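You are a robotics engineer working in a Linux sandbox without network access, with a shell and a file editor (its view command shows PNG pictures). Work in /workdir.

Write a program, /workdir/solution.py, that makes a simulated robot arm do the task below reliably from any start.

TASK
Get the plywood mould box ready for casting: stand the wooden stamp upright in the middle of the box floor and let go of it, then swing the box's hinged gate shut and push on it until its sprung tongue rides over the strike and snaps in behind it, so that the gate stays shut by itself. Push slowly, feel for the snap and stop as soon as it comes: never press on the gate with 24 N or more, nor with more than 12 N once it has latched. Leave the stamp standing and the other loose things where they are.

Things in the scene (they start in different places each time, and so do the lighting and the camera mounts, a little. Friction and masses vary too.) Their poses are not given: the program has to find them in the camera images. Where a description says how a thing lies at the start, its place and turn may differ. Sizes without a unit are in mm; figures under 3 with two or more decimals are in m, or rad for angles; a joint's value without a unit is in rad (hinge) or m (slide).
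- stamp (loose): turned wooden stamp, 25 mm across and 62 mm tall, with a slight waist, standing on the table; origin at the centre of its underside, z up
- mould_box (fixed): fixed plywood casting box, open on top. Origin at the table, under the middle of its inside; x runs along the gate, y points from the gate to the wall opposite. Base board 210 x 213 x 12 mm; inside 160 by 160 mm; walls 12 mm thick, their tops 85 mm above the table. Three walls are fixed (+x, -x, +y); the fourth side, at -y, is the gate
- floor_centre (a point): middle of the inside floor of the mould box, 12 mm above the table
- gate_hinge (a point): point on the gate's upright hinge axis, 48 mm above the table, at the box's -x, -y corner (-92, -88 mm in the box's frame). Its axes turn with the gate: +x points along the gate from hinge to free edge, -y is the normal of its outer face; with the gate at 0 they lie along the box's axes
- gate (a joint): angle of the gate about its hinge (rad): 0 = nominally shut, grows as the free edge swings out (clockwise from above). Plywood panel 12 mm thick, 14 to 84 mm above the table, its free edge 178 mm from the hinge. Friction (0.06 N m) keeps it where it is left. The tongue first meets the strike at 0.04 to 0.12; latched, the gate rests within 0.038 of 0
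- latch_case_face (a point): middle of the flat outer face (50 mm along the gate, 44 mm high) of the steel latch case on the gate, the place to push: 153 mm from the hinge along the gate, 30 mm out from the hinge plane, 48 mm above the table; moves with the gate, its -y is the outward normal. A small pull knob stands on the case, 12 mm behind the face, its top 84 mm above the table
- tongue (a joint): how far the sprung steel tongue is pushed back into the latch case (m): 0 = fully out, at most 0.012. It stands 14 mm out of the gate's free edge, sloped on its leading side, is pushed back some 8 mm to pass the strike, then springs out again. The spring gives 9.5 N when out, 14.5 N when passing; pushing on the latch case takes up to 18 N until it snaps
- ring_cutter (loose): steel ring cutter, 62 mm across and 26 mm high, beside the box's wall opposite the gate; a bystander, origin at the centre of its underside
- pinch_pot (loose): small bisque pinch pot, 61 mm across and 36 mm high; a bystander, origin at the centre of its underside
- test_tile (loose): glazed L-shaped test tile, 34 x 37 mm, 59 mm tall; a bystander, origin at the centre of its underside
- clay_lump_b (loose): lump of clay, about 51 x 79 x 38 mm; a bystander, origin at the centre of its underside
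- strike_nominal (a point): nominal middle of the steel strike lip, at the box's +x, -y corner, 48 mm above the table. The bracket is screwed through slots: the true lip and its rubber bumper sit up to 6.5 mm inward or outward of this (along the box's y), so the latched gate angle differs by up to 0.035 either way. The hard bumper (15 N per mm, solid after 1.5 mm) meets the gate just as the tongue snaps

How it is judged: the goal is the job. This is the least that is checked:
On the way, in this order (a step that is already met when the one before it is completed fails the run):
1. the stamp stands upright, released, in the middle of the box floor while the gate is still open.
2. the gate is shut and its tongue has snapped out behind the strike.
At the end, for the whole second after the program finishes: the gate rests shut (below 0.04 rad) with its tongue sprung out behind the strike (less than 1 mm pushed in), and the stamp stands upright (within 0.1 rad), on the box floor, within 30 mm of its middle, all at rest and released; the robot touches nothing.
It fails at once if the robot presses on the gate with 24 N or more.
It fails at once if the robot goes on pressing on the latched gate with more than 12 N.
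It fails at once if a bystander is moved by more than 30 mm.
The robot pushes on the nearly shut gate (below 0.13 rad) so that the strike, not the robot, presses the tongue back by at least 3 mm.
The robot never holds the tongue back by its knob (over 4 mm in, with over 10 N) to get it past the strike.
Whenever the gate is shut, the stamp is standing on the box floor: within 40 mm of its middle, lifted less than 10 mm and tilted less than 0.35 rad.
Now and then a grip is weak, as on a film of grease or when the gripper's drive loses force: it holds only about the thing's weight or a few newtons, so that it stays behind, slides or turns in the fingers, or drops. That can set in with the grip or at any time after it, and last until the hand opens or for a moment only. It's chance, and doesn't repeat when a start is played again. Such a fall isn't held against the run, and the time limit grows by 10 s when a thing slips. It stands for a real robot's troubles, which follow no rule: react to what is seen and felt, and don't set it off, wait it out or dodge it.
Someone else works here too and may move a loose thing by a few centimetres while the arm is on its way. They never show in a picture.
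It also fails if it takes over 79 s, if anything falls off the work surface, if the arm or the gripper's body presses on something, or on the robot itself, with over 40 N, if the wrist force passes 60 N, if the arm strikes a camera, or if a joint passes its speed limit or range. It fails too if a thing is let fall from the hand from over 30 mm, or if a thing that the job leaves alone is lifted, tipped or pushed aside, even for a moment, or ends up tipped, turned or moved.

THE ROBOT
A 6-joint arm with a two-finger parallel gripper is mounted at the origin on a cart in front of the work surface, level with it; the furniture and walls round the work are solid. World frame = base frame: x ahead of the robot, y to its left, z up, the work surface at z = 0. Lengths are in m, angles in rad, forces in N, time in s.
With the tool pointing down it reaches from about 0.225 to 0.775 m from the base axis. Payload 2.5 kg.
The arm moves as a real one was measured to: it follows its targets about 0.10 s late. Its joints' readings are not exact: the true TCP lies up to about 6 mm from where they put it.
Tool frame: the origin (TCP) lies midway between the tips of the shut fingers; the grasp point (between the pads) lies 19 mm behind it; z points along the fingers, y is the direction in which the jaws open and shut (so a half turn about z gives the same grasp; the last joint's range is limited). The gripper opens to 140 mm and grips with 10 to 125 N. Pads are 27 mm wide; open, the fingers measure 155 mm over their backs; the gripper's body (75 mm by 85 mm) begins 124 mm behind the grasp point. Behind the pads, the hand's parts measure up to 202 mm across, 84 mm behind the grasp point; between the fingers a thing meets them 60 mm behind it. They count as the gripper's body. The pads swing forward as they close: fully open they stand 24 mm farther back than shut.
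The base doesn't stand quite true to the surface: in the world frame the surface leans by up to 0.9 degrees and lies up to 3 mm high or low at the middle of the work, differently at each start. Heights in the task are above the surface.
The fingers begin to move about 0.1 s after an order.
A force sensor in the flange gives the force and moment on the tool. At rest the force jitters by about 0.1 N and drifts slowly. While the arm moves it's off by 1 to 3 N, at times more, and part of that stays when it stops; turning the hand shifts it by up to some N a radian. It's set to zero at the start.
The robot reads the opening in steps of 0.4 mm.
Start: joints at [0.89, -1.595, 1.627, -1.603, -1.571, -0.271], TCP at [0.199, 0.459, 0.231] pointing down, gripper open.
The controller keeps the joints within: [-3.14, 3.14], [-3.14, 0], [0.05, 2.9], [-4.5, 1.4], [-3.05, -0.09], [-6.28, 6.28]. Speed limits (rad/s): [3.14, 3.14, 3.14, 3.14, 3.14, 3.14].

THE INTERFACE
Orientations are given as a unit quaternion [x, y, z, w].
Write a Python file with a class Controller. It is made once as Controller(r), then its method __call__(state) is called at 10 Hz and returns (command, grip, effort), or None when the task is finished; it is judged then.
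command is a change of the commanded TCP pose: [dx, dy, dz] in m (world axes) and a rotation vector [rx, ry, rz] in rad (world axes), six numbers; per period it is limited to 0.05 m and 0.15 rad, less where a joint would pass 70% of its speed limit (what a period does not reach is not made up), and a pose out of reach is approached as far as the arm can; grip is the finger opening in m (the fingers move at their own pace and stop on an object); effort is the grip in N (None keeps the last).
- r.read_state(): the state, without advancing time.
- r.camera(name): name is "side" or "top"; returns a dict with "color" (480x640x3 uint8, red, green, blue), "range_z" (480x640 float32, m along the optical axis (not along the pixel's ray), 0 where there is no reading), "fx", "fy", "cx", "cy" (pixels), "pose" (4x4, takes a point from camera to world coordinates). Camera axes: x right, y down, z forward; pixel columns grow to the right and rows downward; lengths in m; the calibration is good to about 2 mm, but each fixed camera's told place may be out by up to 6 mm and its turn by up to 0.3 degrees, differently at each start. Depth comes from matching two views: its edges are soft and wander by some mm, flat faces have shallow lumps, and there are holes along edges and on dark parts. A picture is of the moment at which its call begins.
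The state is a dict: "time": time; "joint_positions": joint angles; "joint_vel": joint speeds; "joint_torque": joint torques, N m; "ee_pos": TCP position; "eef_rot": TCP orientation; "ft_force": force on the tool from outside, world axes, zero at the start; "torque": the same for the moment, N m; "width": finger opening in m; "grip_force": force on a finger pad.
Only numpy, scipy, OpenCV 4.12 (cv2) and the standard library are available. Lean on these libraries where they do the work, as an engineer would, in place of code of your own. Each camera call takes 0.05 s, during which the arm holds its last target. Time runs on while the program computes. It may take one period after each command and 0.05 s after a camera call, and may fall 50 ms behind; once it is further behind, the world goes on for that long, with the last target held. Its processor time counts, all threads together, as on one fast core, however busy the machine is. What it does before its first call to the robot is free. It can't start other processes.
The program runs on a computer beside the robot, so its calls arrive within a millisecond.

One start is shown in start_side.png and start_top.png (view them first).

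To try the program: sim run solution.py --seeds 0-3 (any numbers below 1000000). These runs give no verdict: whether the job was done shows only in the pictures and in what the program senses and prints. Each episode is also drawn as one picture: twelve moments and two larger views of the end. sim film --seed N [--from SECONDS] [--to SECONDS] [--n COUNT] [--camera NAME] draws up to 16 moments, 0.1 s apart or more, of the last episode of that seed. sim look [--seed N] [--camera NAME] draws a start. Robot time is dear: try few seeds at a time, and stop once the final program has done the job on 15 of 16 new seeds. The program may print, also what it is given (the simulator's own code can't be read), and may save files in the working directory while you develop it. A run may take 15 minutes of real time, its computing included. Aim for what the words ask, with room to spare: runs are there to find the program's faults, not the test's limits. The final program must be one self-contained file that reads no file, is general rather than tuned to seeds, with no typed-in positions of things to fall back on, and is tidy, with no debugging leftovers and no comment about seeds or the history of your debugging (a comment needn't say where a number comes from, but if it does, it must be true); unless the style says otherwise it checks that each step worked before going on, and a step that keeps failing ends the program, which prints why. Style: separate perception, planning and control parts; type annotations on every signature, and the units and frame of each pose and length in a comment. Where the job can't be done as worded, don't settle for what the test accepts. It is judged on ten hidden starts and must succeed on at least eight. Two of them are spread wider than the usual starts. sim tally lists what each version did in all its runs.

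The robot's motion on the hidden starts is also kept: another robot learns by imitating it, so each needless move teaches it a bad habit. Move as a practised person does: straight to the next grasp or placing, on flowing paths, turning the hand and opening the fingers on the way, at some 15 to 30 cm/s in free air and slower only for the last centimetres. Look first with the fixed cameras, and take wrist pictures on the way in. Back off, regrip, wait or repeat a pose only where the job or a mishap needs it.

View /workdir/start_side.png

View /workdir/start_top.png

```bash
cd /workdir; ls -la; sim --help; sim run --help; sim look --help; sim film --help; nproc; python3 -c "import cv2,scipy,sys;print(cv2.__version__,scipy.__version__,sys.version)"; python3 -c "import matplotlib"
```

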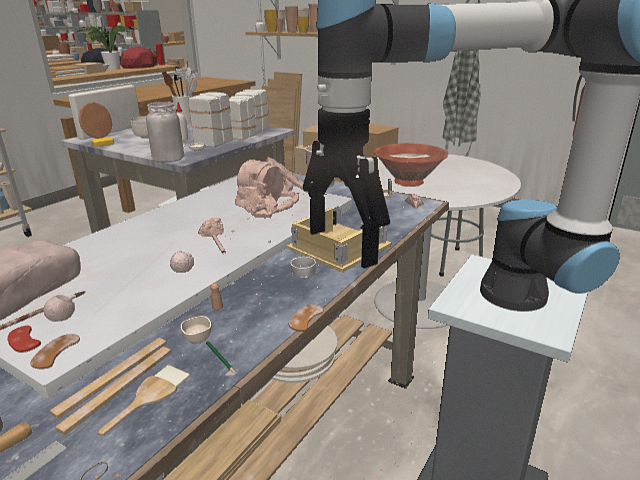

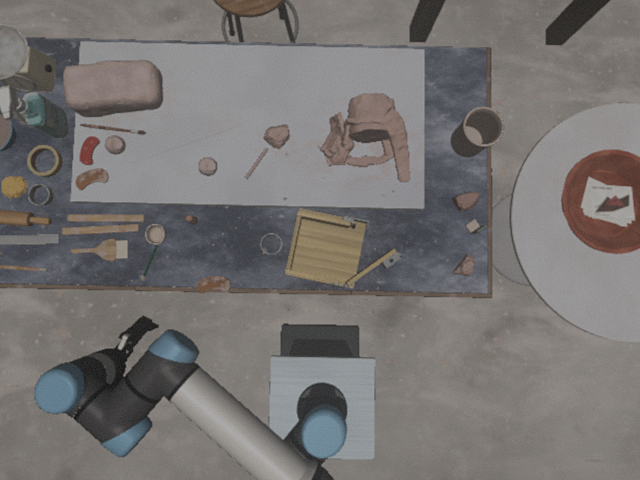

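```text
total 1036
drwxr-xr-x  3 agent agent   4096 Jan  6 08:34 .
drwxr-xr-x 23 root  root    4096 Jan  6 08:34 ..
drwxr-xr-x  2 agent agent   4096 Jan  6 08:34 pics
-rw-r--r--  1 agent agent 555409 Jan  1  1970 start_side.png
-rw-r--r--  1 agent agent 490382 Jan  1  1970 start_top.png
usage: sim [-h] {run,look,film,tally} ...

positional arguments:
  {run,look,film,tally}

options:
  -h, --help            show this help message and exit
usage: sim run [-h] [--seeds SEEDS] [--film] program

positional arguments:
  program

options:
  -h, --help     show this help message and exit
  --seeds SEEDS
  --film
usage: sim look [-h] [--seed SEED] [--camera CAMERA]

options:
  -h, --help       show this help message and exit
  --seed SEED
  --camera CAMERA
usage: sim film [-h] [--seed SEED] [--from START] [--to STOP] [--n N]
                [--camera CAMERA]

options:
  -h, --help       show this help message and exit
  --seed SEED
  --from START
  --to STOP
  --n N
  --camera CAMERA
4
4.12.0 1.16.1 3.13.15 (main, Aug  5 2026, 12:25:43) [GCC 15.3.0]
Traceback (most recent call last):
  File "<string>", line 1, in <module>
    import matplotlib
ModuleNotFoundError: No module named 'matplotlib'
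```

```bash
cd /workdir; mkdir -p data; cat > probe.py <<'E'
import numpy as np, pickle, time
class Controller:
    def __init__(s,r):
        s.r=r
    def __call__(s,st):
        d={'st':st}
        for n in('top','side'):
            d[n]=[s.r.camera(n) for _ in range(3)]
        pickle.dump(d,open('data/p_%d.pkl'%time.time_ns(),'wb'))
        print(st)
        for n in('top','side'):
            c=d[n][0];print(n,c['fx'],c['fy'],c['cx'],c['cy'],c['pose'].round(4))
        return None
E
sim run probe.py --seeds 0-7; ls -la data pics
```

```text
seed 0: ran (1.6 s)
  peaks (forces smoothed over 0.04 s; joint_speed as a share of its limit): {'wrist_N': 0.02, 'joint_speed': 0.0}
  printed:
    {'time': 0.0, 'joint_positions': array([ 0.889692, -1.5945  ,  1.627212, -1.6035  , -1.5708  , -0.27132 ]), 'joint_vel': array([ 1.31168086e-03, -7.48424538e-04, -2.73334503e-03, -1.07848667e-03,
           -2.31647990e-03, -9.63369186e-06]), 'joint_torque': array([-1.34647752e-04, -2.27071299e+01, -2.37090928e+01, -2.67735203e+00,
           -2.42688165e-02,  1.29987591e-02]), 'ee_pos': array([0.1992114 , 0.45860566, 0.23119296]), 'eef_rot': array([ 8.36185243e-01,  5.48447117e-01, -3.40712814e-06,  3.01636621e-06]), 'ft_force': array([0., 0., 0.]), 'torque': array([-6.57360591e-05, -9.24927352e-04,  5.59498174e-04]), 'grip_force': 0.0, 'width': 0.13986}
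    top 447.1376932272759 447.1376932272759 315.93079616050295 241.84857987042443 [[ 0.0027 -0.9978  0.0667  0.3996]
     [-1.     -0.0022  0.0069  0.0425]
     [-0.0068 -0.0667 -0.9977  1.3752]
     [ 0.      0.      0.      1.    ]]
    side 485.98328556084505 485.98328556084505 328.44323504814247 240.2097685976126 [[-0.861  -0.1948  0.4699 -0.1591]
     [-0.5084  0.3623 -0.7812  1.0651]
     [-0.0181 -0.9115 -0.411   0.609 ]
     [ 0.      0.      0.      1.    ]]
seed 1: ran (1.6 s)
  peaks (forces smoothed over 0.04 s; joint_speed as a share of its limit): {'wrist_N': 0.02, 'joint_speed': 0.0}
  printed:
    {'time': 0.0, 'joint_positions': array([ 0.889704, -1.5945  ,  1.6272  , -1.603512, -1.5708  , -0.271296]), 'joint_vel': array([-0.00047427,  0.0005241 , -0.00234557,  0.00052318,  0.00302008,
            0.00219957]), 'joint_torque': array([-3.19877640e-01, -2.21092829e+01, -2.37281995e+01, -2.70057944e+00,
            4.37134519e-03,  3.01859337e-02]), 'ee_pos': array([0.19921119, 0.45861458, 0.23120006]), 'eef_rot': array([ 8.36188533e-01,  5.48442100e-01,  8.02383930e-06, -6.35178250e-07]), 'ft_force': array([0., 0., 0.]), 'torque': array([0.01072043, 0.00714654, 0.00403958]), 'grip_force': 0.0, 'width': 0.13986}
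    top 447.1376932272759 447.1376932272759 315.93079616050295 241.84857987042443 [[-0.0192 -0.9994  0.03    0.416 ]
     [-0.9998  0.019  -0.0074  0.0444]
     [ 0.0068 -0.0301 -0.9995  1.3686]
     [ 0.      0.      0.      1.    ]]
    side 485.98328556084505 485.98328556084505 328.44323504814247 240.2097685976126 [[-0.8697 -0.2151  0.4443 -0.134 ]
     [-0.4936  0.3709 -0.7866  1.0757]
     [ 0.0044 -0.9034 -0.4287  0.6274]
     [ 0.      0.      0.      1.    ]]
seed 2: ran (1.6 s)
  peaks (forces smoothed over 0.04 s; joint_speed as a share of its limit): {'wrist_N': 0.02, 'joint_speed': 0.0}
  printed:
    {'time': 0.0, 'joint_positions': array([ 0.889716, -1.5945  ,  1.627212, -1.6035  , -1.570812, -0.271284]), 'joint_vel': array([-0.00068646, -0.0008853 ,  0.00267133, -0.0002748 ,  0.0026821 ,
           -0.00240194]), 'joint_torque': array([ 7.69409137e-02, -2.29257227e+01, -2.37024353e+01, -2.67176716e+00,
           -1.96858067e-02, -2.33173059e-02]), 'ee_pos': array([0.1992036 , 0.45860784, 0.23119296]), 'eef_rot': array([ 8.36188533e-01,  5.48442100e-01, -1.58116616e-06,  8.73190308e-06]), 'ft_force': array([0., 0., 0.]), 'torque': array([-0.00016457,  0.00155744,  0.00117446]), 'grip_force': 0.0, 'width': 0.13986}
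    top 447.1376932272759 447.1376932272759 315.93079616050295 241.84857987042443 [[-0.0294 -0.9973  0.067   0.3816]
     [-0.9995  0.0303  0.0132  0.0213]
     [-0.0152 -0.0666 -0.9977  1.3958]
     [ 0.      0.      0.      1.    ]]
    side 485.98328556084505 485.98328556084505 328.44323504814247 240.2097685976126 [[-0.8568 -0.1927  0.4782 -0.1383]
     [-0.5146  0.3765 -0.7703  1.0637]
     [-0.0316 -0.9062 -0.4218  0.6244]
     [ 0.      0.      0.      1.    ]]
seed 3: ran (1.6 s)
  peaks (forces smoothed over 0.04 s; joint_speed as a share of its limit): {'wrist_N': 0.02, 'joint_speed': 0.0}
  printed:
    {'time': 0.0, 'joint_positions': array([ 0.889704, -1.5945  ,  1.6272  , -1.6035  , -1.570788, -0.271296]), 'joint_vel': array([-0.00150693,  0.00128889,  0.00023794,  0.00154855, -0.00033942,
           -0.00135751]), 'joint_torque': array([ 3.98466536e-01, -2.31021991e+01, -2.37009129e+01, -2.62952198e+00,
            2.11032063e-02, -4.69482915e-03]), 'ee_pos': array([0.19920539, 0.45861397, 0.23119886]), 'eef_rot': array([ 8.36188533e-01,  5.48442100e-01,  4.82579835e-07, -4.52483192e-06]), 'ft_force': array([0., 0., 0.]), 'torque': array([-0.0084396 ,  0.00132187,  0.00643372]), 'grip_force': 0.0, 'width': 0.13986}
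    top 447.1376932272759 447.1376932272759 315.93079616050295 241.84857987042443 [[-0.0124 -0.9978  0.0651  0.3799]
     [-0.9999  0.0129  0.0068  0.0294]
     [-0.0076 -0.065  -0.9979  1.388 ]
     [ 0.      0.      0.      1.    ]]
    side 485.98328556084505 485.98328556084505 328.44323504814247 240.2097685976126 [[-0.841  -0.2342  0.4877 -0.1687]
     [-0.5409  0.3433 -0.7678  1.065 ]
     [ 0.0124 -0.9095 -0.4154  0.6051]
     [ 0.      0.      0.      1.    ]]
seed 4: ran (1.6 s)
  peaks (forces smoothed over 0.04 s; joint_speed as a share of its limit): {'wrist_N': 0.02, 'joint_speed': 0.0}
  printed:
    {'time': 0.0, 'joint_positions': array([ 0.889704, -1.5945  ,  1.6272  , -1.603488, -1.5708  , -0.271296]), 'joint_vel': array([-0.00040915,  0.0007227 , -0.00153139, -0.00050156, -0.00149842,
            0.00056851]), 'joint_torque': array([-2.29350130e-01, -2.22016366e+01, -2.37517338e+01, -2.69157095e+00,
           -5.00439545e-02, -1.77265226e-02]), 'ee_pos': array([0.199206  , 0.45860817, 0.23119766]), 'eef_rot': array([ 8.36188533e-01,  5.48442100e-01, -3.40707384e-06,  3.01642754e-06]), 'ft_force': array([0., 0., 0.]), 'torque': array([ 0.00149712, -0.00280011,  0.01310315]), 'grip_force': 0.0, 'width': 0.13986}
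    top 447.1376932272759 447.1376932272759 315.93079616050295 241.84857987042443 [[-0.0323 -0.9976  0.0615  0.413 ]
     [-0.9994  0.0318 -0.0101  0.0461]
     [ 0.0082 -0.0618 -0.9981  1.368 ]
     [ 0.      0.      0.      1.    ]]
    side 485.98328556084505 485.98328556084505 328.44323504814247 240.2097685976126 [[-0.8493 -0.2419  0.4693 -0.1462]
     [-0.5269  0.3316 -0.7826  1.0781]
     [ 0.0336 -0.9119 -0.4091  0.6276]
     [ 0.      0.      0.      1.    ]]
seed 5: ran (1.6 s)
  peaks (forces smoothed over 0.04 s; joint_speed as a share of its limit): {'wrist_N': 0.03, 'joint_speed': 0.0}
  printed:
    {'time': 0.0, 'joint_positions': array([ 0.889704, -1.5945  ,  1.6272  , -1.603512, -1.570788, -0.27132 ]), 'joint_vel': array([ 0.00071031,  0.00274332, -0.00095588, -0.00213718,  0.0010324 ,
            0.00015007]), 'joint_torque': array([-1.05193857e-02, -2.30135650e+01, -2.37409803e+01, -2.64361610e+00,
           -6.45990389e-02,  1.51032343e-02]), 'ee_pos': array([0.19920799, 0.45861718, 0.23120006]), 'eef_rot': array([ 8.36181952e-01,  5.48452134e-01,  6.19811261e-06, -6.35056044e-06]), 'ft_force': array([0., 0., 0.]), 'torque': array([-0.01261035, -0.0044352 , -0.00107584]), 'grip_force': 0.0, 'width': 0.13986}
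    top 447.1376932272759 447.1376932272759 315.93079616050295 241.84857987042443 [[-0.0203 -0.9969  0.0764  0.3747]
     [-0.9997  0.021   0.0089  0.0241]
     [-0.0105 -0.0762 -0.997   1.3949]
     [ 0.      0.      0.      1.    ]]
    side 485.98328556084505 485.98328556084505 328.44323504814247 240.2097685976126 [[-0.8648 -0.1974  0.4618 -0.1296]
     [-0.5015  0.3876 -0.7735  1.0579]
     [-0.0263 -0.9005 -0.4342  0.6182]
     [ 0.      0.      0.      1.    ]]
seed 6: ran (1.6 s)
  peaks (forces smoothed over 0.04 s; joint_speed as a share of its limit): {'wrist_N': 0.04, 'joint_speed': 0.0}
  printed:
    {'time': 0.0, 'joint_positions': array([ 0.889692, -1.594512,  1.6272  , -1.6035  , -1.570812, -0.271284]), 'joint_vel': array([-0.00164312,  0.00244097,  0.00031336, -0.00166648, -0.00087018,
            0.00034906]), 'joint_torque': array([-2.98672382e-01, -2.23299816e+01, -2.37383401e+01, -2.65577262e+00,
            8.53047390e-04,  1.44114168e-02]), 'ee_pos': array([0.19921679, 0.45860575, 0.23120464]), 'eef_rot': array([8.36195115e-01, 5.48432065e-01, 9.84964219e-06, 5.08027832e-06]), 'ft_force': array([0., 0., 0.]), 'torque': array([ 0.00155973, -0.00843905,  0.00581903]), 'grip_force': 0.0, 'width': 0.13986}
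    top 447.1376932272759 447.1376932272759 315.93079616050295 241.84857987042443 [[ 0.0248 -0.9984  0.0512  0.3971]
     [-0.9997 -0.0244  0.0071  0.0205]
     [-0.0058 -0.0514 -0.9987  1.3963]
     [ 0.      0.      0.      1.    ]]
    side 485.98328556084505 485.98328556084505 328.44323504814247 240.2097685976126 [[-0.8504 -0.2344  0.4711 -0.1499]
     [-0.5261  0.3672 -0.7671  1.0627]
     [ 0.0068 -0.9001 -0.4356  0.6348]
     [ 0.      0.      0.      1.    ]]
seed 7: ran (1.6 s)
  peaks (forces smoothed over 0.04 s; joint_speed as a share of its limit): {'wrist_N': 0.02, 'joint_speed': 0.0}
  printed:
    {'time': 0.0, 'joint_positions': array([ 0.889692, -1.594488,  1.6272  , -1.603524, -1.5708  , -0.271308]), 'joint_vel': array([-8.58515439e-04,  1.00115834e-04, -8.46825295e-05,  3.84486740e-04,
            2.30741400e-03, -1.45475108e-03]), 'joint_torque': array([  0.18798957, -23.09487675, -23.71978478,  -2.58994827,
            -0.04028239,  -0.04500732]), 'ee_pos': array([0.19921981, 0.45861603, 0.23119548]), 'eef_rot': array([ 8.36188533e-01,  5.48442100e-01,  8.02384692e-06, -6.35081964e-07]), 'ft_force': array([0., 0., 0.]), 'torque': array([ 0.00994478, -0.00346633, -0.00918206]), 'grip_force': 0.0, 'width': 0.13986}
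    top 447.1376932272759 447.1376932272759 315.93079616050295 241.84857987042443 [[-0.0148 -0.9984  0.054   0.3902]
     [-0.9998  0.0139 -0.0171  0.0369]
     [ 0.0163 -0.0542 -0.9984  1.3644]
     [ 0.      0.      0.      1.    ]]
    side 485.98328556084505 485.98328556084505 328.44323504814247 240.2097685976126 [[-0.8458 -0.2236  0.4843 -0.1621]
     [-0.5334  0.3419 -0.7737  1.0436]
     [ 0.0074 -0.9127 -0.4085  0.6004]
     [ 0.      0.      0.      1.    ]]
8 run
data:
total 100840
drwxr-xr-x 2 agent agent     4096 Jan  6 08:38 .
drwxr-xr-x 4 agent agent     4096 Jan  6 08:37 ..
-rw-r--r-- 1 agent agent 12905098 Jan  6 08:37 p_1799224678307092467.pkl
-rw-r--r-- 1 agent agent 12905098 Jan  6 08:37 p_1799224678440623553.pkl
-rw-r--r-- 1 agent agent 12905098 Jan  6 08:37 p_1799224678489943228.pkl
-rw-r--r-- 1 agent agent 12905098 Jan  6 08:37 p_1799224678493038750.pkl
-rw-r--r-- 1 agent agent 12905098 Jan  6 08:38 p_1799224688482745195.pkl
-rw-r--r-- 1 agent agent 12905098 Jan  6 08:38 p_1799224688502558630.pkl
-rw-r--r-- 1 agent agent 12905098 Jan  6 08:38 p_1799224688515919499.pkl
-rw-r--r-- 1 agent agent 12905098 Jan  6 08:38 p_1799224688530629490.pkl

pics:
total 8
drwxr-xr-x 2 agent agent 4096 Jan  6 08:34 .
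drwxr-xr-x 4 agent agent 4096 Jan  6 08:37 ..
```

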